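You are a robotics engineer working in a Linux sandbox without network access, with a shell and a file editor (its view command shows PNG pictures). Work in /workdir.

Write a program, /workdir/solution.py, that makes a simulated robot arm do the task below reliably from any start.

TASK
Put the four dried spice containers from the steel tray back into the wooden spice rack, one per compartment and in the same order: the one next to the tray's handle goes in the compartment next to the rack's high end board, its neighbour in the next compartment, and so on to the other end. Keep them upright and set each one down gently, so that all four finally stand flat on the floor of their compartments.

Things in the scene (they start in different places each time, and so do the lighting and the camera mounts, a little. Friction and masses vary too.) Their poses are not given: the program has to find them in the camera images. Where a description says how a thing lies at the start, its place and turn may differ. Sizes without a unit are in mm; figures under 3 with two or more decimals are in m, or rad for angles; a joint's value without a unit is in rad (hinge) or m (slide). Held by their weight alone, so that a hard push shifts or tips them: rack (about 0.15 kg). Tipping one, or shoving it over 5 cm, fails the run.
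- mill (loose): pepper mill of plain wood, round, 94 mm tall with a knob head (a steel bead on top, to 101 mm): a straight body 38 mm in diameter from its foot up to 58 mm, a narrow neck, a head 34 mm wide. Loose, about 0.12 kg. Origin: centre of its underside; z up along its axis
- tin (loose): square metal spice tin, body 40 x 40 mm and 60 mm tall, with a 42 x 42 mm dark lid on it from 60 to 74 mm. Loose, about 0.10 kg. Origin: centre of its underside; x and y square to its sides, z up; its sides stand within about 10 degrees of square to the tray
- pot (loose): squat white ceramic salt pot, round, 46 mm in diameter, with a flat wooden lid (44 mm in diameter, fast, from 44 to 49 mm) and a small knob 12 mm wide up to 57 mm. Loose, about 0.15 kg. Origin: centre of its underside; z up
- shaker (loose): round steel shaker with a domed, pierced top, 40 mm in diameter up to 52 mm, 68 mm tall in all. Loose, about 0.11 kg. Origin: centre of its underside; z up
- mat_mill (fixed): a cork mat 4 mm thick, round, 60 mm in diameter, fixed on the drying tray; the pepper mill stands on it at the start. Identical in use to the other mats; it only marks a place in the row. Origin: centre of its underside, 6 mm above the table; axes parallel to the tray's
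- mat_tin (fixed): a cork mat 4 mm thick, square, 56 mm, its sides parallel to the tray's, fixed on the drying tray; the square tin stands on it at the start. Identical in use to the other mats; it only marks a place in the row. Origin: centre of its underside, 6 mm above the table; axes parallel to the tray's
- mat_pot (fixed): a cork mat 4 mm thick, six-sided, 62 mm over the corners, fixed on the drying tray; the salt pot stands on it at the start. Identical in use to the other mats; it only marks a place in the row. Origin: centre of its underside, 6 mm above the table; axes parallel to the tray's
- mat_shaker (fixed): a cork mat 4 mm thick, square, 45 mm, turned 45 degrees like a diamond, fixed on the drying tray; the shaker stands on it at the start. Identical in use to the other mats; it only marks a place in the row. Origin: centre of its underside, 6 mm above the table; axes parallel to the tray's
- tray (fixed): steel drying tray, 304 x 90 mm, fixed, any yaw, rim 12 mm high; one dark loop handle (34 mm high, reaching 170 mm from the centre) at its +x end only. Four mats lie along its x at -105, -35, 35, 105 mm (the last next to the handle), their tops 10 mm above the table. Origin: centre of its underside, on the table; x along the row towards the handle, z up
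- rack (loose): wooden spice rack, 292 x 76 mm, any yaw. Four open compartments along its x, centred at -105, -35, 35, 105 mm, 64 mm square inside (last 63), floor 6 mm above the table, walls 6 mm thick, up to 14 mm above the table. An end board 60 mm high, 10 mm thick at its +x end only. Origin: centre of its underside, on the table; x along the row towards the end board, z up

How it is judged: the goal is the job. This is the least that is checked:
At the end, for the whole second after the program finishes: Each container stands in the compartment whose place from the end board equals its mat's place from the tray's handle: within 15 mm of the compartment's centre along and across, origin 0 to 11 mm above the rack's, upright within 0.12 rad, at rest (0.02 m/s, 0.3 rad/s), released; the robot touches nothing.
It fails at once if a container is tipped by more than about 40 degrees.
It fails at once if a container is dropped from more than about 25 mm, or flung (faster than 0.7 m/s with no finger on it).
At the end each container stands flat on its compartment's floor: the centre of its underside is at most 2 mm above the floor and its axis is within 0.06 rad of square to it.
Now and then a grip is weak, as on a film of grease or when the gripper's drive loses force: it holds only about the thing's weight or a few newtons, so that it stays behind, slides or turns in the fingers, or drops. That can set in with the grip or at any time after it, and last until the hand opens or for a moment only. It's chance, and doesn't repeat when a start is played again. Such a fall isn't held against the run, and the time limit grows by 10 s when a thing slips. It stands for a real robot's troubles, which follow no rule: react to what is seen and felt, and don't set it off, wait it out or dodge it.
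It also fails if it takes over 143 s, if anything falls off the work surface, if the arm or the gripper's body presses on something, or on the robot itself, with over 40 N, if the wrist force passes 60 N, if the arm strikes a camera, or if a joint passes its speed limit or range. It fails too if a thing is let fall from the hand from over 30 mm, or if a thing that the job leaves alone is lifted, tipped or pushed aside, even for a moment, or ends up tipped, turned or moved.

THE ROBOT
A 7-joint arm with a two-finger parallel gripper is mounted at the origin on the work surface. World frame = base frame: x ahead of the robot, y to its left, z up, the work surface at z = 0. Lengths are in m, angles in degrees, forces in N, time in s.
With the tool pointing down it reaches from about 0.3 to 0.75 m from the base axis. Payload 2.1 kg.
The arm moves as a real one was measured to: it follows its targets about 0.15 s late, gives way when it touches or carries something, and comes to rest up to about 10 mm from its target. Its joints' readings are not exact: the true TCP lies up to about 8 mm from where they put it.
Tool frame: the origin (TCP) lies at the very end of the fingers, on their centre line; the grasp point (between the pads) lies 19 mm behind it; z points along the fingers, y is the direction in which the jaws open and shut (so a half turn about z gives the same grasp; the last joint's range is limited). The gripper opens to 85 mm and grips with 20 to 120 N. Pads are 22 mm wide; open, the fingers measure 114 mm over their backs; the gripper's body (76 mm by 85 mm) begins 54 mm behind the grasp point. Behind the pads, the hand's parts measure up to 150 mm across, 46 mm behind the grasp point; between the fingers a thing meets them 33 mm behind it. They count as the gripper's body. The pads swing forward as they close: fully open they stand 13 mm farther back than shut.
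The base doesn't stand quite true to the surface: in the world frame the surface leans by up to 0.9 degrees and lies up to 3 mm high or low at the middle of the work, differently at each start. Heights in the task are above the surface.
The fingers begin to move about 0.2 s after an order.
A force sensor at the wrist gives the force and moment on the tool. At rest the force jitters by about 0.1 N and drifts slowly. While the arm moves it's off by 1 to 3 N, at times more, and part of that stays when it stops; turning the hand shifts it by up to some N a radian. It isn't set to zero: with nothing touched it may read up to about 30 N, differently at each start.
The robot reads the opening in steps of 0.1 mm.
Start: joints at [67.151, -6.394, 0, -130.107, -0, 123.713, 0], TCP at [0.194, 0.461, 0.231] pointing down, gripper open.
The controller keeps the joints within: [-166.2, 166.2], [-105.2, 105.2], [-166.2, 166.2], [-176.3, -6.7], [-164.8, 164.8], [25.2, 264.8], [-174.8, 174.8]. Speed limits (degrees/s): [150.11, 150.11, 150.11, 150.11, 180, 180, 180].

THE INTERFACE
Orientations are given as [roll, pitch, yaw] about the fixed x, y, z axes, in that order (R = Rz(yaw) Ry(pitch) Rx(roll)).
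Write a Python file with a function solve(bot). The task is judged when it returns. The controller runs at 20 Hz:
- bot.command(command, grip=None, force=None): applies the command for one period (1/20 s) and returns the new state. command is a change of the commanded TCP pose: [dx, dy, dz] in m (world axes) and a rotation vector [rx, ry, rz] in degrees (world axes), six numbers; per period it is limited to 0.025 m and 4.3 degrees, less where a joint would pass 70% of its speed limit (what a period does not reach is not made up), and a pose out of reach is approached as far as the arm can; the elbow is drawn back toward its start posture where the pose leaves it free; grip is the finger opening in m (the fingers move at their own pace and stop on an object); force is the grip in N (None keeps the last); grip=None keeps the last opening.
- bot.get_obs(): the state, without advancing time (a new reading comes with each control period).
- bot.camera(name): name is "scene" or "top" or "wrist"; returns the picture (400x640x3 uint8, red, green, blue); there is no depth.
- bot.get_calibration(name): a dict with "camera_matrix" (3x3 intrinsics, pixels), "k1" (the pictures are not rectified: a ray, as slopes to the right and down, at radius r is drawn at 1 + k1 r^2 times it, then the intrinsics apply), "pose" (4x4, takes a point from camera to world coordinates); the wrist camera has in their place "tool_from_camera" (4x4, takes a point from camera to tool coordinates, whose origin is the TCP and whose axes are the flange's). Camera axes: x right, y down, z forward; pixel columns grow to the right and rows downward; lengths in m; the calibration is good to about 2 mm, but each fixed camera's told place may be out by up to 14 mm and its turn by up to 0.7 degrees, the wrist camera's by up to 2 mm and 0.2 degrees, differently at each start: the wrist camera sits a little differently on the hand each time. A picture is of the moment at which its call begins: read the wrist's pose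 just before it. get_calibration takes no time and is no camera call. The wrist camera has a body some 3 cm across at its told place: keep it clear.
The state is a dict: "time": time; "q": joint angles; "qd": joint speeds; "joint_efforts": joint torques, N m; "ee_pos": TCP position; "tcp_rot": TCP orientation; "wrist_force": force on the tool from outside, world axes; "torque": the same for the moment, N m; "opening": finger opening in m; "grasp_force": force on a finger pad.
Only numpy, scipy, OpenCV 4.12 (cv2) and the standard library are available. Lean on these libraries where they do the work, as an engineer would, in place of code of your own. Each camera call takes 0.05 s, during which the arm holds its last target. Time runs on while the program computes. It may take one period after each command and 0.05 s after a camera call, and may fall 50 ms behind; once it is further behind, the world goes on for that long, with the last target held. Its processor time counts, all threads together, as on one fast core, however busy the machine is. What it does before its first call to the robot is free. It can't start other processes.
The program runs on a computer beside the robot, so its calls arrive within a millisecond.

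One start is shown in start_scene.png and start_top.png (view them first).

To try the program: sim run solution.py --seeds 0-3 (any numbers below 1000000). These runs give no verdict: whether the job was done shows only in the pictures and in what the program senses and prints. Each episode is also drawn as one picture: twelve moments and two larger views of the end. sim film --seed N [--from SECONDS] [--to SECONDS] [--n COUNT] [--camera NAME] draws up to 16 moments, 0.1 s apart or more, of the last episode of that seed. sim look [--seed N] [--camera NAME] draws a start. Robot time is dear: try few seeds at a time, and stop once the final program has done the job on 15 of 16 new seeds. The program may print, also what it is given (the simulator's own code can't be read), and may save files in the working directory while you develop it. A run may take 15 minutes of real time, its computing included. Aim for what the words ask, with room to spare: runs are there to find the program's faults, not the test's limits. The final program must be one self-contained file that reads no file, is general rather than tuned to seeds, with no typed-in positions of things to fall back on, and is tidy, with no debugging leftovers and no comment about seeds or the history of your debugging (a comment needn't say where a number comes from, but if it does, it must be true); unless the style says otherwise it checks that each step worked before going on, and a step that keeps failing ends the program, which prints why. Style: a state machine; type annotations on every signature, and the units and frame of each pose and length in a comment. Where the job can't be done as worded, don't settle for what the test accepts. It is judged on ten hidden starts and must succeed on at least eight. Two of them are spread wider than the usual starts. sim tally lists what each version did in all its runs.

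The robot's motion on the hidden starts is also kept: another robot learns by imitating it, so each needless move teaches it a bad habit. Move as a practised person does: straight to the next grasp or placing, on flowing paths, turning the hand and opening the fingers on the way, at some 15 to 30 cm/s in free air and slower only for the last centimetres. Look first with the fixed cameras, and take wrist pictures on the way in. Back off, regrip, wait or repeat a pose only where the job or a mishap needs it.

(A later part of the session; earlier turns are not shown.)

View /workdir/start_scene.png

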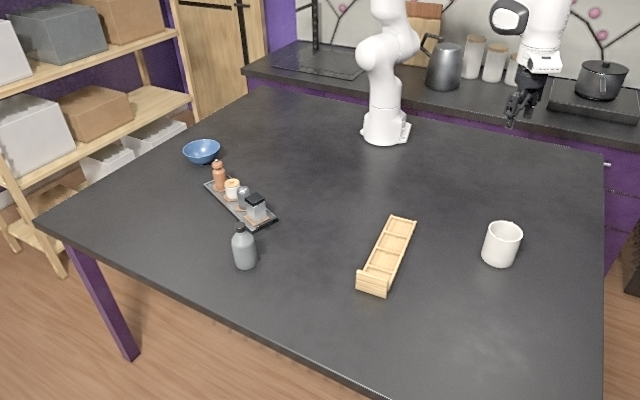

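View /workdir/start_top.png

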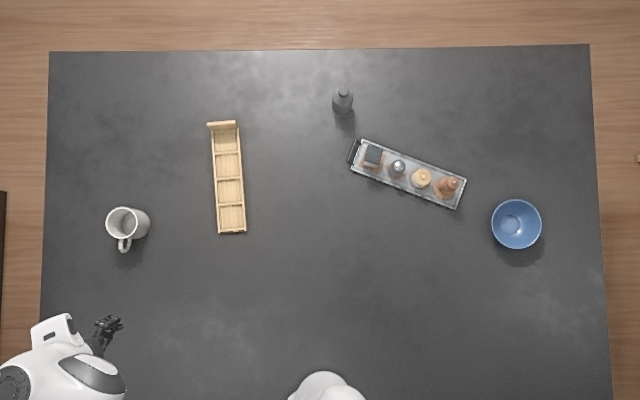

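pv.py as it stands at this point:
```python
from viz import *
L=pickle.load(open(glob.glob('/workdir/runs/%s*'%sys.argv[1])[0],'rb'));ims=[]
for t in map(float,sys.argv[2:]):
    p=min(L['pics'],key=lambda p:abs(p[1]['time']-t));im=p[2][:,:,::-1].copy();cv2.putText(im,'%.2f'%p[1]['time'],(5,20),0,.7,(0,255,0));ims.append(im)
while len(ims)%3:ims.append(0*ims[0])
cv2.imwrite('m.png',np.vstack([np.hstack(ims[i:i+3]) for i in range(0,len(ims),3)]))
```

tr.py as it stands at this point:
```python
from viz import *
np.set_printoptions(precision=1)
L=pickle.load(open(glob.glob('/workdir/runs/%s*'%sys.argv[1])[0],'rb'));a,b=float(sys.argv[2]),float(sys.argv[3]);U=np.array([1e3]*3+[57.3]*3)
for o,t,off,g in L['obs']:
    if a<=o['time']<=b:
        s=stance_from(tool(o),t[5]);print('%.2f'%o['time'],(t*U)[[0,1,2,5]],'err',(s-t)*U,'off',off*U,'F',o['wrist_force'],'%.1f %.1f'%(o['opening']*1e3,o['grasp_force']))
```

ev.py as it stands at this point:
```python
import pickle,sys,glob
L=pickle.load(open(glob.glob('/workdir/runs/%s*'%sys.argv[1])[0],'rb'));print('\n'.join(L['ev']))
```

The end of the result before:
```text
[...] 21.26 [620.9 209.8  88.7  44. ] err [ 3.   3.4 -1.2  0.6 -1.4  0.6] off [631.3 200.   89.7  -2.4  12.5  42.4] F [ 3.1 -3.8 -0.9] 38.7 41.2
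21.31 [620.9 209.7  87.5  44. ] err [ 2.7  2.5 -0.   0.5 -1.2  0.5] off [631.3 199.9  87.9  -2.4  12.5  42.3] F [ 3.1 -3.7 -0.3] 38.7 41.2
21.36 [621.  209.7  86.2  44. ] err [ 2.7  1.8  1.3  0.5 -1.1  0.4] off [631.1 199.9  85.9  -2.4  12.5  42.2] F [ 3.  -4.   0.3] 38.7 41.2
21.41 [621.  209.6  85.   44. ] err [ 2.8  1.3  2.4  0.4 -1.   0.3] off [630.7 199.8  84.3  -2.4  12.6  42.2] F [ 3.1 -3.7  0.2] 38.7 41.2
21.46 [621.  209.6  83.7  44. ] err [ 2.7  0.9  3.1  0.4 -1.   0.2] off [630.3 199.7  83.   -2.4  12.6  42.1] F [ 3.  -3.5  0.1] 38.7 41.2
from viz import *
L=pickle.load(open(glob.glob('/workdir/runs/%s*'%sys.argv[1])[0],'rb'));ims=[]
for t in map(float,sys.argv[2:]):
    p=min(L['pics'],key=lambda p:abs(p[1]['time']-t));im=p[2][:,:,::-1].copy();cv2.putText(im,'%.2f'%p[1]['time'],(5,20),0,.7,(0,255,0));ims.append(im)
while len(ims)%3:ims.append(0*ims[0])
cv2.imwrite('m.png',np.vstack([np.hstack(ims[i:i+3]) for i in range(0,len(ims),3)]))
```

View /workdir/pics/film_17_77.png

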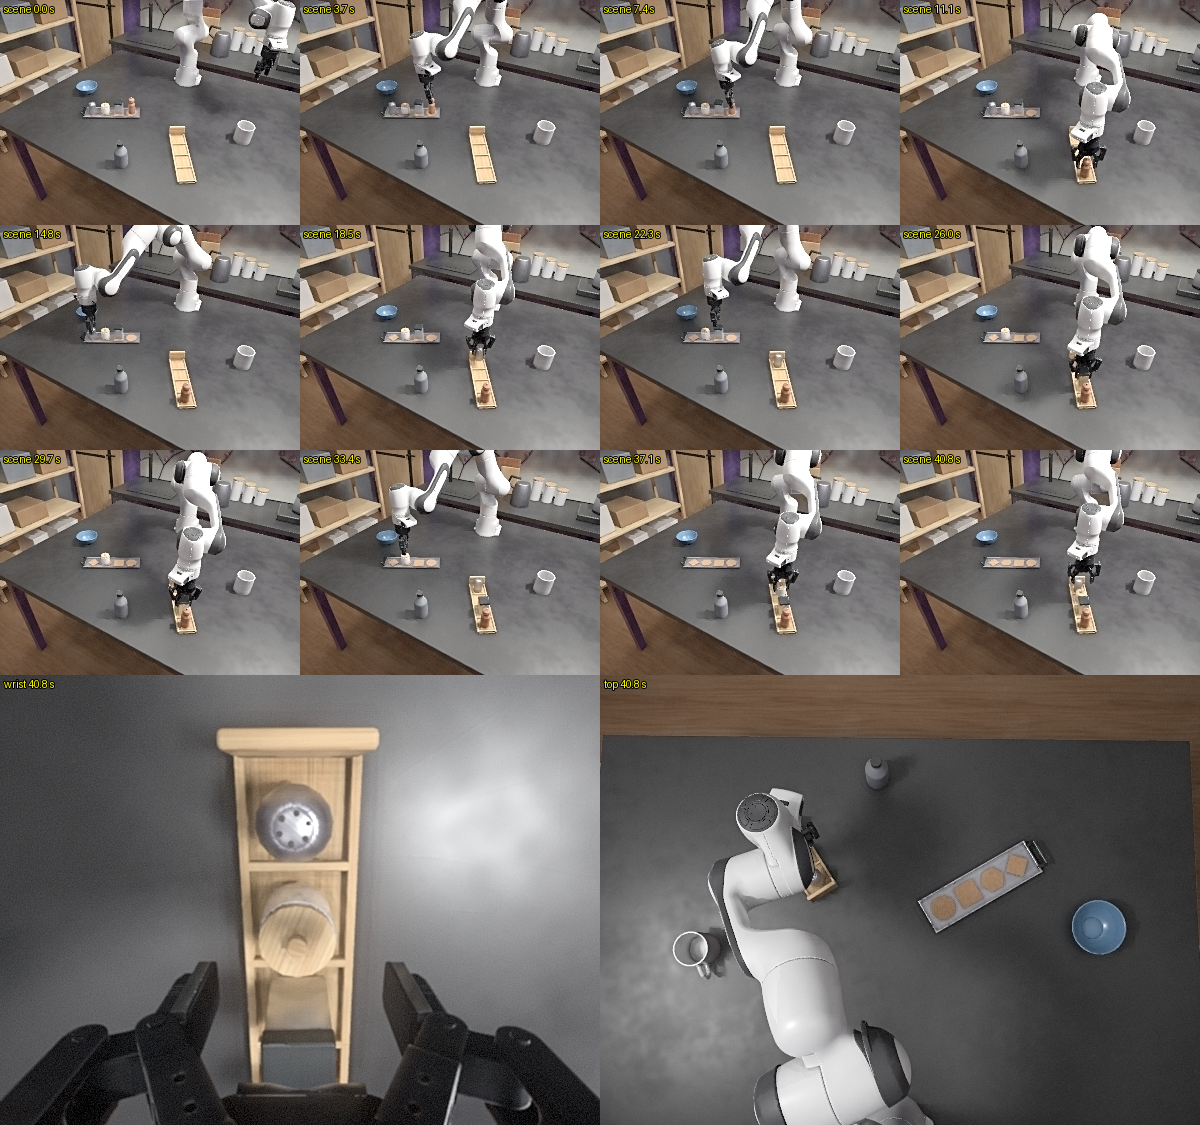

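```bash
cd /workdir && python3 pv.py 22093391 19.1 19.5 19.9 20.6 20.95 22.2; cp m.png m1.png; python3 pv.py 22200792 2.5 2.8 3.1 3.4 5.0 7.1; python3 tr.py 22093391 21.4 22.6
```

View /workdir/m1.png

View /workdir/m.png

```text
21.41 [621.  209.6  85.   44. ] err [ 2.8  1.3  2.4  0.4 -1.   0.3] off [630.7 199.8  84.3  -2.4  12.6  42.2] F [ 3.1 -3.7  0.2] 38.7 41.2
21.46 [621.  209.6  83.7  44. ] err [ 2.7  0.9  3.1  0.4 -1.   0.2] off [630.3 199.7  83.   -2.4  12.6  42.1] F [ 3.  -3.5  0.1] 38.7 41.2
21.51 [621.  209.6  82.5  44. ] err [ 2.4  0.5  3.4  0.3 -0.9  0.1] off [630.1 199.8  81.9  -2.4  12.6  42.1] F [ 2.9 -3.7  0.2] 38.7 41.2
21.56 [621.  209.6  81.2  44. ] err [ 1.9  0.4  3.1  0.3 -0.7  0. ] off [630.  199.7  81.   -2.5  12.6  42.1] F [ 2.6 -3.9 -0. ] 38.7 41.2
21.61 [621.  209.6  80.   44. ] err [ 1.3  0.2  2.8  0.4 -0.6 -0. ] off [630.  199.7  80.1  -2.5  12.6  42.1] F [ 2.5 -4.1  0.1] 38.7 41.2
21.66 [621.  209.6  78.7  44. ] err [ 0.7  0.1  2.4  0.4 -0.5 -0. ] off [630.  199.7  79.   -2.5  12.6  42.1] F [ 2.6 -3.5  0.1] 38.7 41.2
21.71 [621.  209.6  77.5  44. ] err [ 0.2  0.   2.4  0.4 -0.3 -0.1] off [630.1 199.7  77.8  -2.5  12.6  42.1] F [ 2.7 -3.8 -0.2] 38.7 41.2
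21.76 [621.  209.6  76.2  44. ] err [-0.2 -0.1  2.5  0.3 -0.2 -0.1] off [630.2 199.7  76.3  -2.5  12.6  42.1] F [ 2.9 -3.9 -0. ] 38.7 41.2
21.81 [621.  209.6  75.   44. ] err [-0.5 -0.3  2.9  0.3 -0.1 -0.1] off [630.3 199.8  74.9  -2.6  12.5  42.1] F [ 2.7 -3.9  0.3] 38.7 41.2
21.86 [621.  209.6  73.7  44. ] err [-0.8 -0.6  3.3  0.3 -0.1 -0.1] off [630.5 199.9  73.4  -2.6  12.5  42.1] F [ 2.8 -3.8  0.2] 38.7 41.2
21.91 [621.  209.6  72.5  44. ] err [-1.  -0.8  3.7  0.3  0.  -0.1] off [630.6 200.1  72.1  -2.6  12.5  42.1] F [ 2.9 -3.6 -0.1] 38.7 41.2
21.96 [621.  209.6  75.2  44. ] err [-1.4 -1.1 -0.   0.3  0.1 -0.1] off [624.8 198.1  77.1  -1.9  13.9  42.1] F [ 2.9 -3.9 -0.2] 38.7 41.2
22.01 [621.  209.6  75.2  44. ] err [-1.7 -1.4 -1.1  0.3  0.2 -0.1] off [624.9 198.2  77.4  -1.9  13.9  42.1] F [ 2.5 -4.  -0.6] 38.7 41.2
22.06 [621.  209.6  75.2  44. ] err [-2.2 -1.6 -1.7  0.3  0.3 -0.1] off [625.  198.3  77.8  -1.9  13.8  42.1] F [ 2.7 -3.8 -0.9] 38.7 41.2
22.11 [621.  209.6  75.2  44. ] err [-2.5 -1.8 -1.6  0.4  0.4 -0.1] off [625.2 198.3  77.7  -1.9  13.8  42.1] F [ 2.7 -3.7 -0.5] 38.7 41.2
22.16 [621.  209.6  75.2  44. ] err [-2.4 -1.7 -1.2  0.3  0.5 -0.1] off [625.2 198.4  77.3  -1.9  13.8  42.1] F [ 2.6 -3.6  0.9] 44.7 0.0
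22.21 [621.  209.6  75.2  44. ] err [-1.9 -1.7 -0.3  0.3  0.4 -0.1] off [625.1 198.3  77.   -1.9  13.8  42.1] F [ 2.7 -3.6  1.1] 52.0 0.0
22.26 [621.  209.6  75.2  44. ] err [-1.4 -1.7  0.3  0.3  0.4 -0.1] off [624.8 198.3  76.7  -1.9  13.8  42.1] F [ 2.8 -3.7  1.4] 59.3 0.0
22.36 [621.  209.6  75.2  44. ] err [-1.1 -1.7  0.7  0.2  0.4 -0.1] off [624.7 198.5  76.7  -1.9  13.8  42.1] F [ 2.8 -3.6  1.3] 64.0 0.0
22.41 [621.  209.5  75.2  44. ] err [-1.2 -1.8  0.7  0.2  0.6 -0.1] off [625.  198.7  77.   -1.9  13.7  42.2] F [ 2.8 -3.7  1.3] 64.0 0.0
22.46 [620.8 209.4  75.2  44. ] err [-1.  -1.7  0.6  0.2  0.8 -0.1] off [625.1 198.9  77.   -1.9  13.4  42.2] F [ 2.6 -3.8  1.1] 64.0 0.0
22.51 [620.4 209.2  75.3  44. ] err [-0.7 -1.5  0.6  0.2  1.2 -0.1] off [624.9 198.9  77.   -1.9  12.9  42.2] F [ 2.7 -3.6  1.4] 64.0 0.0
22.56 [619.9 208.9  75.1  44. ] err [-0.1 -1.1  0.8  0.2  1.8 -0.1] off [624.8 198.8  76.6  -2.   12.1  42.2] F [ 2.6 -3.8  1.2] 64.0 0.0
```

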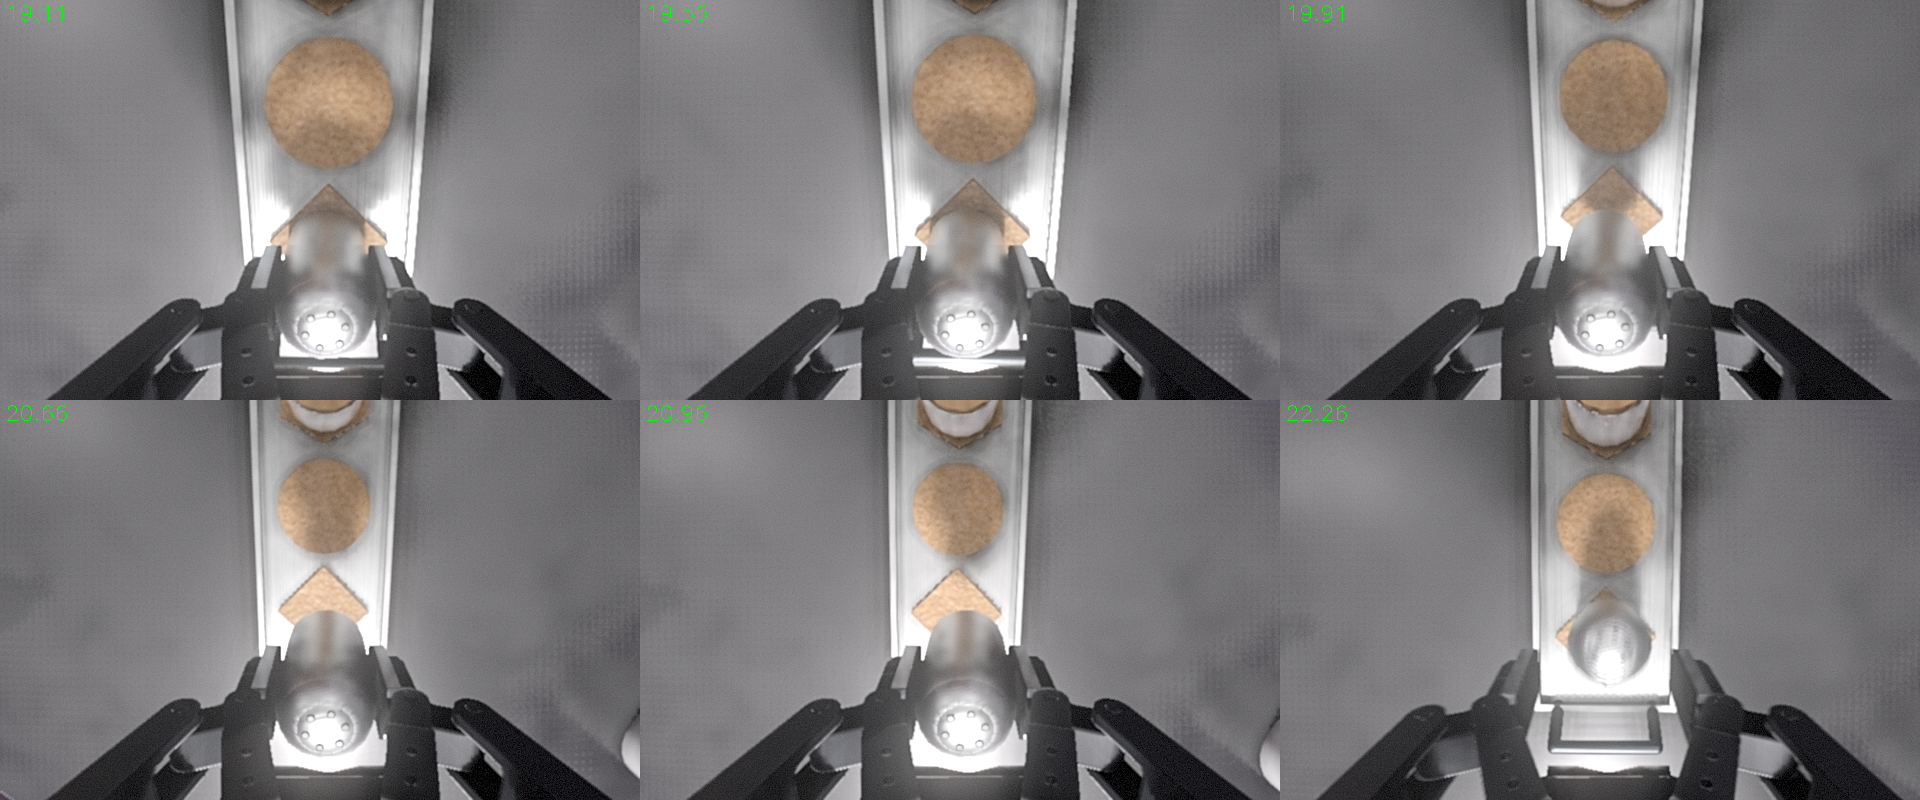

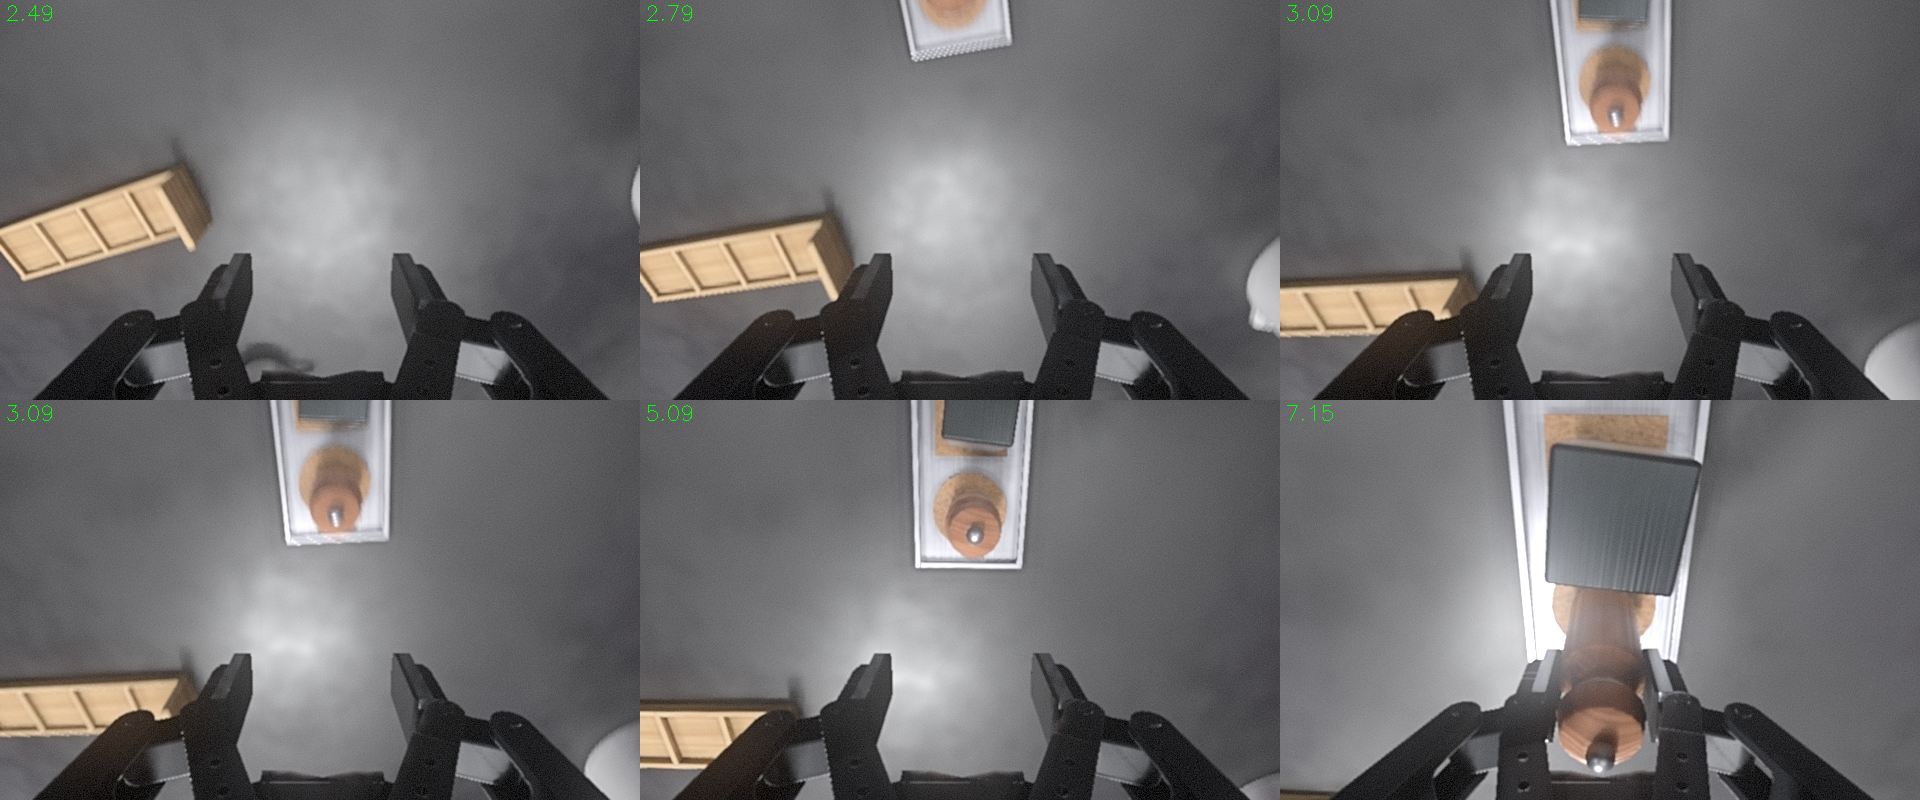

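```bash
cd /workdir && python3 tr.py 22200792 9.0 11.0; ls -la runs; for f in runs/*.pkl; do i=$(basename $f .pkl); python3 ev.py $i 2>/dev/null | grep -E "set_down ->|carry -> SET" | sed "s/^/$i /" | cut -c1-160; done | tail -70; cat viz.py
```

```text
9.00 [677.4 154.7  83.3  62.6] err [-24.1 -31.3   3.4   0.2   0.3  10.6] off [691.7 154.5  81.2   0.   -7.2  61. ] F [ 4.9  9.3 -1.7] 36.2 40.1
9.05 [684.7 166.7  83.3  60. ] err [-23.6 -31.6   3.    0.1   0.1  10.2] off [700.  167.2  81.2  -0.   -7.1  58.4] F [ 5.7  9.1 -0.6] 36.2 40.1
9.10 [691.9 178.6  83.3  57.5] err [-22.  -31.2   3.   -0.   -0.2   9.9] off [707.5 179.5  80.8  -0.   -7.   55.8] F [ 5.3  9.  -1.5] 36.2 40.1
9.20 [706.4 202.6  83.3  52.3] err [-18.2 -29.2   3.4  -0.3  -0.8   9.5] off [719.4 200.3  80.2   0.   -6.8  51.6] F [ 4.6 10.8 -1.4] 36.2 40.1
9.25 [713.6 214.5  83.3  49.8] err [-18.8 -29.9   2.6  -0.4  -0.9  10. ] off [726.8 212.8  80.1   0.   -6.6  48.3] F [ 5.3  9.9 -2.1] 36.2 40.1
9.30 [720.8 226.3  83.3  47.3] err [-19.9 -31.2   1.7  -0.1  -0.9   9.9] off [735.  225.6  80.7  -0.   -6.5  45.9] F [ 5.4  8.8 -1.8] 36.2 40.1
9.35 [727.7 237.7  83.3  44.8] err [-20.2 -31.2   1.6   0.2  -0.9   9.5] off [742.9 237.9  80.7  -0.2  -6.5  43.4] F [ 5.7  9.  -2.6] 36.2 40.1
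9.40 [734.2 248.5  83.3  42.5] err [-19.6 -29.7   2.1   0.4  -0.9   9. ] off [749.8 248.9  80.1  -0.4  -6.4  41.2] F [ 6.   9.4 -3.3] 36.2 40.1
9.50 [745.6 267.3  83.3  38.5] err [-16.6 -23.5   3.7   0.7  -0.8   7.9] off [760.7 266.1  79.1  -0.6  -6.4  37.3] F [ 7.7 10.8 -1.6] 36.2 40.1
9.55 [750.3 275.   83.3  36.8] err [-15.8 -21.4   3.2   0.6  -0.6   7.8] off [765.1 272.6  78.9  -0.6  -6.4  35.8] F [ 7.3 10.5 -1. ] 36.2 40.0
9.60 [754.3 281.6  83.3  35.4] err [-15.  -20.2   2.1   0.7  -0.4   7.3] off [769.9 279.6  79.5  -0.6  -6.4  34.5] F [ 5.2  9.8 -0.9] 36.2 40.1
9.65 [757.5 286.9  83.3  34.3] err [-13.3 -19.    0.9   0.7  -0.2   6.5] off [773.8 285.8  80.1  -0.7  -6.5  33.4] F [ 5.5 10.  -1.6] 36.2 40.1
9.70 [760.  290.9  83.3  33.4] err [-10.7 -17.2   0.3   0.7   0.    5.7] off [776.6 290.8  80.1  -0.8  -6.6  32.6] F [ 5.9  9.6 -1.9] 36.2 40.1
9.80 [762.9 295.8  82.5  32.4] err [ -4.4 -11.3   0.9   0.7   0.3   4.1] off [782.2 297.5  77.5  -1.   -7.6  31.5] F [ 6.5 10.1 -2.1] 36.2 40.1
9.85 [763.7 298.6  80.   32.1] err [-1.7 -9.9  3.   0.7  0.2  3.5] off [785.1 301.1  73.5  -1.2  -8.3  31.1] F [ 5.8  9.3 -2.2] 36.2 40.1
9.90 [764.2 300.7  77.2  31.9] err [ 1.5 -8.4  4.7  0.6 -0.1  2.8] off [785.5 303.8  70.6  -1.3  -8.4  30.9] F [ 5.6  8.3 -0.4] 36.2 40.1
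9.95 [764.4 302.1  74.5  31.8] err [ 5.  -6.4  5.4  0.5 -0.5  2.1] off [784.5 305.3  68.2  -1.3  -8.2  30.7] F [ 6.2  9.  -1.4] 36.2 40.1
10.00 [764.4 302.9  72.   31.8] err [ 7.5 -4.4  4.4  0.3 -0.7  1.6] off [782.8 306.1  66.3  -1.2  -8.   30.6] F [ 6.   8.3 -1.8] 36.2 40.1
10.10 [764.5 303.5  67.9  31.7] err [ 9.1 -0.8 -0.1  0.1 -0.7  0.9] off [781.5 306.2  64.2  -1.2  -7.9  30.5] F [ 5.1  9.3 -2.4] 36.2 40.1
10.15 [763.4 305.   65.7  31.7] err [10.5 -0.9 -1.2  0.  -0.6  0.8] off [779.4 307.4  62.9  -1.2  -8.   30.4] F [ 5.9  9.3 -2.4] 36.2 40.1
10.20 [762.2 306.4  63.7  31.7] err [11.8 -1.6 -1.5  0.  -0.5  0.6] off [777.  308.6  61.   -1.3  -8.   30.2] F [ 5.9  9.4 -2.7] 36.2 40.1
10.25 [761.4 307.5  62.2  31.7] err [12.3 -2.5 -1.3 -0.  -0.4  0.5] off [774.6 309.8  59.2  -1.3  -7.9  30.2] F [ 5.4  9.1 -3. ] 36.2 40.1
10.30 [760.8 308.1  61.   31.7] err [12.4 -2.9 -0.7 -0.1 -0.3  0.4] off [772.5 310.8  58.   -1.3  -7.9  30.1] F [ 6.1  8.5 -1.4] 36.2 40.1
10.40 [760.2 308.4  59.7  31.8] err [10.9 -1.5 -1.4 -0.   0.   0.1] off [770.7 311.3  55.9  -1.4  -8.   30.1] F [ 6.6  9.  -2. ] 36.2 40.1
10.45 [759.8 308.6  58.5  31.8] err [ 9.8 -0.8 -1.7  0.   0.2 -0. ] off [769.6 311.2  55.3  -1.5  -8.1  30.1] F [ 6.1  9.3 -2. ] 36.2 40.1
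10.50 [759.5 308.7  57.2  31.8] err [ 8.5 -0.3 -2.4  0.   0.4 -0.1] off [768.6 311.2  54.4  -1.6  -8.2  30.1] F [ 5.6  9.3 -1.1] 36.2 40.1
10.55 [759.3 308.8  56.   31.9] err [ 7.8  0.  -3.1 -0.   0.5 -0.1] off [767.8 311.2  53.5  -1.6  -8.3  30.1] F [ 5.5  9.2 -1.3] 36.2 40.1
10.60 [759.2 308.9  54.7  31.9] err [ 7.5  0.  -3.8 -0.1  0.5 -0.2] off [766.8 311.2  52.5  -1.6  -8.3  30.1] F [ 5.8  8.9 -1.7] 36.2 40.1
10.65 [759.1 308.9  53.5  31.9] err [ 7.8  0.1 -2.9 -0.2  0.4 -0.2] off [765.8 311.3  51.4  -1.6  -8.3  30.1] F [ 6.4  9.4 -1.1] 36.2 40.1
10.70 [759.  309.   52.2  31.9] err [ 7.6 -0.1 -1.9 -0.3  0.3 -0.2] off [764.5 311.3  48.9  -1.5  -8.3  30.2] F [5.2 8.7 1.7] 36.2 40.4
10.75 [758.9 309.   51.   31.9] err [ 7.2 -0.1 -0.8 -0.3  0.2 -0.2] off [763.8 311.5  47.4  -1.5  -8.3  30.2] F [5.9 8.9 1.1] 36.2 40.4
10.80 [758.9 309.   49.2  31.9] err [ 6.9 -0.3  0.9 -0.4  0.1 -0.2] off [764.3 311.6  45.3  -1.5  -8.3  30.2] F [6.3 9.2 2.4] 36.2 40.5
10.85 [758.9 309.   49.2  31.9] err [ 6.8 -0.2  0.8 -0.5 -0.  -0.2] off [764.3 311.7  45.1  -1.5  -8.3  30.2] F [6.7 9.  3.7] 36.2 40.6
10.90 [758.9 309.   49.2  31.9] err [ 6.8 -0.2  0.7 -0.6 -0.1 -0.2] off [764.3 311.6  44.9  -1.5  -8.3  30.2] F [7.  8.8 4.3] 36.2 40.6
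10.95 [758.9 309.   49.2  31.9] err [ 6.7 -0.1  0.7 -0.6 -0.2 -0.2] off [764.3 311.6  44.9  -1.5  -8.2  30.2] F [7.1 8.6 4.3] 36.2 40.6
11.00 [758.9 309.   49.2  31.9] err [ 5.4 -0.2 -0.6 -0.6 -0.  -0.2] off [764.3 311.5  44.8  -1.5  -8.2  30.2] F [ 5.4  8.5 -0.1] 42.0 0.0
total 526076
drwxr-xr-x 2 agent agent     4096 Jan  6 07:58 .
drwxr-xr-x 7 agent agent     4096 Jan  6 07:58 ..
-rw-r--r-- 1 agent agent 36524447 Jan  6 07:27 000_737409.pkl
-rw-r--r-- 1 agent agent  4673713 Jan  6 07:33 001_640495.pkl
-rw-r--r-- 1 agent agent  3907446 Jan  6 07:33 002_641912.pkl
-rw-r--r-- 1 agent agent 12452077 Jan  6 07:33 003_639157.pkl
-rw-r--r-- 1 agent agent 29380232 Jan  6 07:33 004_643892.pkl
-rw-r--r-- 1 agent agent 27889741 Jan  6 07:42 21345841.pkl
-rw-r--r-- 1 agent agent 47326891 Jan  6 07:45 21554876.pkl
-rw-r--r-- 1 agent agent 57417153 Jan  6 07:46 21569483.pkl
-rw-r--r-- 1 agent agent 55084438 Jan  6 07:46 21577647.pkl
-rw-r--r-- 1 agent agent 54311005 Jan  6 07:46 21592667.pkl
-rw-r--r-- 1 agent agent 17063566 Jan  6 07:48 21693777.pkl
-rw-r--r-- 1 agent agent 28087583 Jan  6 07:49 21766486.pkl
-rw-r--r-- 1 agent agent 58944704 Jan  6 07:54 22093391.pkl
-rw-r--r-- 1 agent agent 56678500 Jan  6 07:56 22200792.pkl
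-rw-r--r-- 1 agent agent 48901184 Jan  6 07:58 22296502.pkl
000_737409 19.60 set_down -> RELEASE shaker 3 miss [ 3.4  0.1  3.2 -0.1 -0.1  0.6] op 38.8 local [  -8.8    0.1   19.9 -179.8    1.   179.5] inrack [   0.7   -3
000_737409 25.75 carry -> SET_DOWN mill 0 miss [ 5.6  6.   1.5  0.4 -0.4  1.7] op 35.8 local [ -4.4  -0.2  45.9 179.8   0.2 179.7] inrack [   7.2   -4.1    8.5 
000_737409 26.65 set_down -> RELEASE mill 0 miss [ 0.7  0.8  9.9 -0.1 -0.1  0.1] op 35.8 local [ -4.4  -0.2  45.9 179.8   0.2 179.7] inrack [   0.9   -0.7   -0.
003_639157 6.57 carry -> SET_DOWN pot 3 miss [-3.5 25.6  3.7  0.1  0.6  1. ] op 44.8 local [  -4.3    0.    15.4 -179.9    0.1  178.8] inrack [ -18.8   19.9    
003_639157 6.82 set_down -> RELEASE pot 3 miss [  0.7 -29.1   6.8  -0.6  -0.1  -1.3] op 44.8 local [  -4.3    0.    15.4 -179.9    0.1  178.8] inrack [ 16.4 -23
004_643892 5.68 carry -> SET_DOWN mill 3 miss [-6.  -9.5  7.   0.9  0.1 -0.7] op 36.0 local [  -0.7    0.4   47.4 -179.7    0.1  179.7] inrack [ 1.2 -5.  11.7 -
004_643892 6.08 set_down -> RELEASE mill 3 miss [ 9.3 18.9  6.6 -0.  -0.4  0.1] op 36.0 local [  -0.7    0.4   47.4 -179.7    0.1  179.7] inrack [-21.9  -0.3   
21345841 8.42 carry -> SET_DOWN mill 0 miss [ 1.1 -0.4  2.8  0.1 -0.1 -0.4] op 35.8 inrack [ -0.6   1.3  11.3   0.1  -0.1 179.5]
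21345841 9.02 set_down -> RELEASE mill 0 miss [-0.7 -0.8  8.  -0.1  0.5 -0.2] op 35.8 inrack [  1.4  -0.1   1.6  -0.1   0.5 179.8]
21554876 7.08 carry -> SET_DOWN pot 3 miss [-1.2 -1.4  7.1 -0.5  0.8 -0.3] op 44.6 inrack [  0.   -2.3  17.5   0.5  -0.8 179.7]
21554876 7.73 set_down -> RELEASE pot 3 miss [ 0.7 -0.2  7.5 -0.3  0.3  0. ] op 44.6 inrack [   0.6    0.1    1.6    0.3   -0.3 -180. ]
21554876 13.68 carry -> SET_DOWN mill 1 miss [-6.1  0.  13.7  0.3 -0.8 -0.3] op 35.8 inrack [ -6.   -3.2  22.8  -0.3   0.8 179.7]
21554876 14.43 set_down -> RELEASE mill 1 miss [ 0.4 -0.6 10.3  0.2 -0.5 -0.3] op 35.8 inrack [  1.   -0.1   0.6  -0.2   0.5 179.7]
21554876 20.58 carry -> SET_DOWN shaker 2 miss [-0.6  0.6  7.4  0.3 -0.2 -0.4] op 38.8 inrack [ -0.7   0.1  16.5  -0.3   0.3 179.6]
21554876 21.33 set_down -> RELEASE shaker 2 miss [ 1.  -0.4 10.2  0.2 -0.2 -0.4] op 38.8 inrack [  1.1   0.3   0.6  -0.2   0.2 179.6]
21554876 28.38 carry -> SET_DOWN tin 0 miss [-0.5  0.2  7.6  0.3 -0.4 -0.6] op 41.5 inrack [ -0.   -0.6  16.8  -0.3   0.4 179.4]
21554876 29.08 set_down -> RELEASE tin 0 miss [ 0.9  0.   8.1  0.2 -0.3  0.1] op 41.5 inrack [   0.9    0.6   -0.2   -0.2    0.3 -179.9]
21569483 8.47 carry -> SET_DOWN mill 0 miss [ 1.3 -0.4  2.9  0.  -0.2 -0.4] op 35.8 inrack [ -0.7   1.5  11.4   0.1  -0.1 179.6]
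21569483 9.07 set_down -> RELEASE mill 0 miss [-0.6 -0.8  7.7 -0.2  0.4 -0.2] op 35.8 inrack [  1.3   0.    1.3  -0.2   0.4 179.8]
21569483 16.48 carry -> SET_DOWN pot 3 miss [-4.2 -1.  11.  -0.3 -0.7 -0.7] op 44.7 inrack [  4.   -1.7  24.3  -0.3  -0.9 179.2]
21569483 17.27 set_down -> RELEASE pot 3 miss [ 0.9  0.4 11.  -0.3 -0.5  0. ] op 44.7 inrack [  -1.2    0.7    5.2   -0.3   -0.5 -180. ]
21569483 24.23 carry -> SET_DOWN shaker 1 miss [ 0.2 -0.7  8.7 -0.  -0.3 -0.6] op 38.8 inrack [ -0.1   1.4  18.3  -0.   -0.2 179.4]
21569483 24.88 set_down -> RELEASE shaker 1 miss [ 1.3 -0.1  7.8 -0.4 -0.2 -0.3] op 38.8 inrack [ -0.7   1.3   1.1  -0.4  -0.2 179.7]
21569483 30.27 set_down -> RELEASE tin 2 miss [ 1.3  1.  10.   0.4 -0.6  0.5] op 41.4 inrack [237.2 374.    5.2  -0.5   0.  161.7]
21569483 34.98 carry -> SET_DOWN tin 2 miss [-1.1 -2.4 11.6 -0.8 -0.5 -0.4] op 41.4 inrack [  1.2   1.2  20.1  -0.8  -0.4 179.7]
21569483 35.88 set_down -> RELEASE tin 2 miss [ 0.5  0.2 11.1 -0.6 -0.4 -0.1] op 41.4 inrack [ -0.6   0.6  -2.9  -0.6  -0.4 179.9]
21577647 6.30 carry -> SET_DOWN mill 3 miss [-1.6  0.6  4.9  0.3  0.   0.2] op 36.6 inrack [ 0.3 -1.9 13.8 -0.3 -0.   0.3]
21577647 7.10 set_down -> RELEASE mill 3 miss [ 0.3  0.5  5.5  0.2 -0.2  0.2] op 36.6 inrack [-0.8 -0.2 -5.6 -0.2  0.2  0.2]
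21577647 13.95 carry -> SET_DOWN tin 2 miss [ 0.7  0.9  7.4 -0.4 -0.3  0.4] op 41.5 inrack [-1.3  0.4 16.4  0.4  0.3  0.5]
21577647 14.65 set_down -> RELEASE tin 2 miss [ 1.1  0.4 10.2 -0.3 -0.2  0.4] op 41.5 inrack [-1.   1.   1.7  0.3  0.3  0.4]
21577647 21.30 carry -> SET_DOWN pot 1 miss [-1.5  1.8  9.2 -0.5 -0.4  0.2] op 44.7 inrack [-0.9 -1.9 17.7  0.5  0.4  0.1]
21577647 22.05 set_down -> RELEASE pot 1 miss [ 0.   0.4  9.8 -0.4 -0.3  0. ] op 44.7 inrack [-0.5 -0.1 -0.4  0.4  0.3  0. ]
21577647 27.10 set_down -> RELEASE shaker 0 miss [-1.1 -1.   6.5 -0.1  0.3  0. ] op 39.5 inrack [-313.1 -108.2    0.8    0.3    0.   -33.9]
21577647 32.92 carry -> SET_DOWN shaker 0 miss [-2.8  1.  10.1 -0.7 -0.3  0.4] op 38.8 inrack [  0.3  -2.7  19.6   0.3   0.8 -39.6]
21577647 33.98 set_down -> RELEASE shaker 0 miss [ 0.5 -0.2 13.8 -0.5 -0.3  0.3] op 38.8 inrack [ -0.2   0.7  -3.    0.2   0.5 -39.7]
21592667 6.70 carry -> SET_DOWN pot 0 miss [ 6.9  1.3  3.6 -0.2 -0.4  0.8] op 44.6 inrack [-7.   1.4 13.3  0.2  0.4  0.8]
21592667 7.25 set_down -> RELEASE pot 0 miss [ 0.8  2.4  4.9  1.  -0.1  0.3] op 44.6 inrack [-1.6 -2.3  0.9 -1.   0.1  0.3]
21592667 15.35 set_down -> RELEASE mill 1 miss [ 0.2  0.7  8.5  0.2 -0.1 -0.1] op 34.8 inrack [-15.4 -72.8  -5.3  -0.7  -0.3   3.3]
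21592667 18.87 carry -> SET_DOWN mill 1 miss [ 0.6 -0.2  3.8 -0.2 -0.3  0. ] op 35.9 inrack [-0.9  1.  13.7  0.1  0.3  0. ]
21592667 19.62 set_down -> RELEASE mill 1 miss [-0.4  0.1  8.2  0.2  0.2  0.2] op 35.9 inrack [ 0.5 -0.4 -0.6 -0.2 -0.2  0.2]
21592667 26.12 carry -> SET_DOWN shaker 2 miss [ 2.5 -0.2  1.7 -0.5  0.3  0.5] op 38.8 inrack [-2.2  1.8 10.4  0.5 -0.4  0.5]
21592667 26.72 set_down -> RELEASE shaker 2 miss [-0.9  0.9  6.5  0.4  0.6  0.3] op 38.8 inrack [ 0.8 -1.4  0.2 -0.4 -0.6  0.3]
21592667 33.02 carry -> SET_DOWN tin 3 miss [ 1.7 -2.1  5.4  0.   0.3  2. ] op 41.5 inrack [-0.7  2.8 14.9 -0.1 -0.3  2.1]
21592667 33.62 set_down -> RELEASE tin 3 miss [ 0.8 -0.3  6.9  0.4  0.3 -0.2] op 41.5 inrack [-0.5  0.4  1.4 -0.4 -0.3 -0.2]
22093391 6.76 carry -> SET_DOWN mill 2 miss [ 2.6  2.1  2.   0.5 -0.5 -0.2] op 35.9 inrack [ -3.2  -2.1  11.2   0.7  -0.6 179.8]
22093391 7.36 set_down -> RELEASE mill 2 miss [-0.6  2.1  5.   0.8  0.2 -0.1] op 35.9 inrack [  0.8  -2.7  -0.7   0.8   0.2 179.9]
22093391 14.36 carry -> SET_DOWN tin 0 miss [ 6.5 -0.3 -0.6 -0.  -0.1  0.2] op 41.5 inrack [  -6.8    0.4    8.2   -0.    -0.1 -179.9]
22093391 14.81 set_down -> RELEASE tin 0 miss [ 3.7  0.   2.3  0.5  0.  -0.3] op 41.5 inrack [ -3.7  -0.5  -0.    0.5   0.1 179.8]
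22093391 21.21 carry -> SET_DOWN shaker 3 miss [ 3.1  4.  -1.5  0.5 -1.7  0.8] op 38.7 inrack [ -39.1 -479.2   25.6    0.2   -2.6 -132.7]
22093391 21.91 set_down -> RELEASE shaker 3 miss [-1.  -0.8  3.7  0.3  0.  -0.1] op 38.7 inrack [ -34.2 -472.8   13.3   -0.    -0.8 -133.5]
22093391 27.11 carry -> SET_DOWN shaker 3 miss [ 0.3  0.4  7.1 -0.1 -0.2  0.5] op 38.8 inrack [  -0.5    0.1   16.8   -0.1   -0.1 -179.5]
22093391 27.76 set_down -> RELEASE shaker 3 miss [ 1.8  1.2  6.5  0.5 -0.5 -0.4] op 38.8 inrack [ -2.   -1.4  -0.    0.5  -0.5 179.6]
22093391 34.51 carry -> SET_DOWN pot 1 miss [ 8.1 -2.   0.5 -0.6 -0.6  0.3] op 44.7 inrack [  -8.5    2.9    9.7   -0.6   -0.6 -179.8]
22093391 34.96 set_down -> RELEASE pot 1 miss [ 2.4  0.9  1.7  0.3  0.1 -0.3] op 44.7 inrack [ -2.3  -1.1  -0.3   0.3   0.1 179.7]
22200792 10.30 carry -> SET_DOWN mill 0 miss [12.4 -2.9 -0.7 -0.1 -0.3  0.3] op 36.2 inrack [-10.3  10.6   7.4  -0.    0.4  60.2]
22200792 10.75 set_down -> RELEASE mill 0 miss [ 7.2 -0.1 -0.8 -0.3  0.2 -0.2] op 36.2 inrack [-6.   4.3 -2.5 -0.  -0.4 59.7]
22200792 18.75 carry -> SET_DOWN shaker 3 miss [-0.3 -0.2  5.8  0.4 -0.6 -0.1] op 39.0 inrack [  0.1  -0.   14.7   0.4  -0.6 179.9]
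22200792 19.35 set_down -> RELEASE shaker 3 miss [ 1.7 -0.8  9.5 -0.5 -0.3  0.5] op 39.0 inrack [  -1.1    1.9    3.4   -0.5   -0.3 -179.5]
22200792 29.10 carry -> SET_DOWN tin 1 miss [ 1.3 -1.   8.6 -0.1 -0.2  0. ] op 41.4 inrack [-1.3  2.5 18.8  0.1  0.2  0. ]
22200792 30.00 set_down -> RELEASE tin 1 miss [ 1.2  0.6 11.  -0.2 -0.1  0. ] op 41.4 inrack [-1.3  0.2 -1.3  0.2  0.1  0. ]
22200792 37.35 carry -> SET_DOWN pot 2 miss [ 0.2 -2.8  5.9 -0.1  0.5 -0.3] op 44.7 inrack [ 1.3  2.3 15.1  0.1 -0.4 -0.3]
22200792 38.05 set_down -> RELEASE pot 2 miss [ 1.4 -0.3  8.4 -0.2  0.3 -0.2] op 44.7 inrack [-0.9  1.1  0.1  0.2 -0.3 -0.2]
22296502 7.39 carry -> SET_DOWN tin 3 miss [-0.1  0.2  6.8 -0.3 -0.1  0. ] op 41.5 inrack [-0.3 -0.3 16.7 -0.3 -0.1  0. ]
22296502 8.09 set_down -> RELEASE tin 3 miss [ 0.7 -0.2  7.8 -0.3  0.1  0.2] op 41.5 inrack [-0.8 -0.3  0.1 -0.3  0.1  0.2]
22296502 15.54 carry -> SET_DOWN shaker 2 miss [ 1.2  0.   5.5 -0.4 -0.1  0.9] op 39.1 inrack [-1.7 -0.6 15.4 -0.4 -0.2  0.8]
22296502 16.24 set_down -> RELEASE shaker 2 miss [ 1.2 -0.4  7.4 -0.2  0.3  0.1] op 39.1 inrack [-1.3 -0.3 -0.3 -0.2  0.3  0.1]
22296502 23.14 carry -> SET_DOWN pot 1 miss [ 0.3 -0.4  8.3 -0.7  0.1 -0.8] op 44.6 inrack [-0.9 -0.3 18.1 -0.8  0.2 -0.8]
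22296502 23.89 set_down -> RELEASE pot 1 miss [ 1.8 -1.1  8.8 -0.2  0.5  0.4] op 44.6 inrack [-2.3  0.  -0.1 -0.2  0.5  0.4]
22296502 30.94 carry -> SET_DOWN mill 0 miss [ 1.2 -1.   7.5 -0.7  0.2 -0.8] op 35.9 inrack [-1.9 -0.3 17.2 -0.7  0.2 -0.8]
22296502 31.64 set_down -> RELEASE mill 0 miss [ 1.7 -1.8  7.6 -0.   0.6  0.4] op 35.9 inrack [-2.9  0.7 -0.1 -0.   0.6  0.4]
import sys,cv2,numpy as np,pickle,glob,time
src=''.join(open(f).read() for f in sorted(glob.glob('/workdir/src/*.py')))
open('/workdir/solution.py','w').write(src.rstrip()+'\n')
from solution import *
np.set_printoptions(precision=2,suppress=True,linewidth=200)
def tool(o):
    T=np.eye(4);T[:3,:3]=Rotation.from_euler('xyz',o['tcp_rot'],degrees=True).as_matrix();T[:3,3]=o['ee_pos'];return T
def hand(T,op):
    return [Body(PALM,T),Body(FINGER,T@make_pose([0,op/2,0])),Body(FINGER,T@make_pose([0,-op/2,0],np.pi))]
def draw(img,v,bodies,occ=(),z=3):
    im=cv2.resize(img[:,:,::-1],None,fx=z,fy=z,interpolation=cv2.INTER_CUBIC)
    for b,c in zip(bodies,[(0,255,0),(0,255,255),(255,0,0),(0,0,255),(255,0,255),(255,255,0)]*2):
        _,px,_=visible_edges(v,b.shape,b.pose,[o for o in bodies if o is not b]+list(occ))
        for p in px: cv2.circle(im,tuple((((p+.5)*z-.5)*16).astype(int)),20,c,-1,cv2.LINE_AA,4)
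    return im
def ps(T): return np.r_[T[:3,3]*1e3,Rotation.from_matrix(T[:3,:3]).as_euler('xyz',degrees=True)]
```

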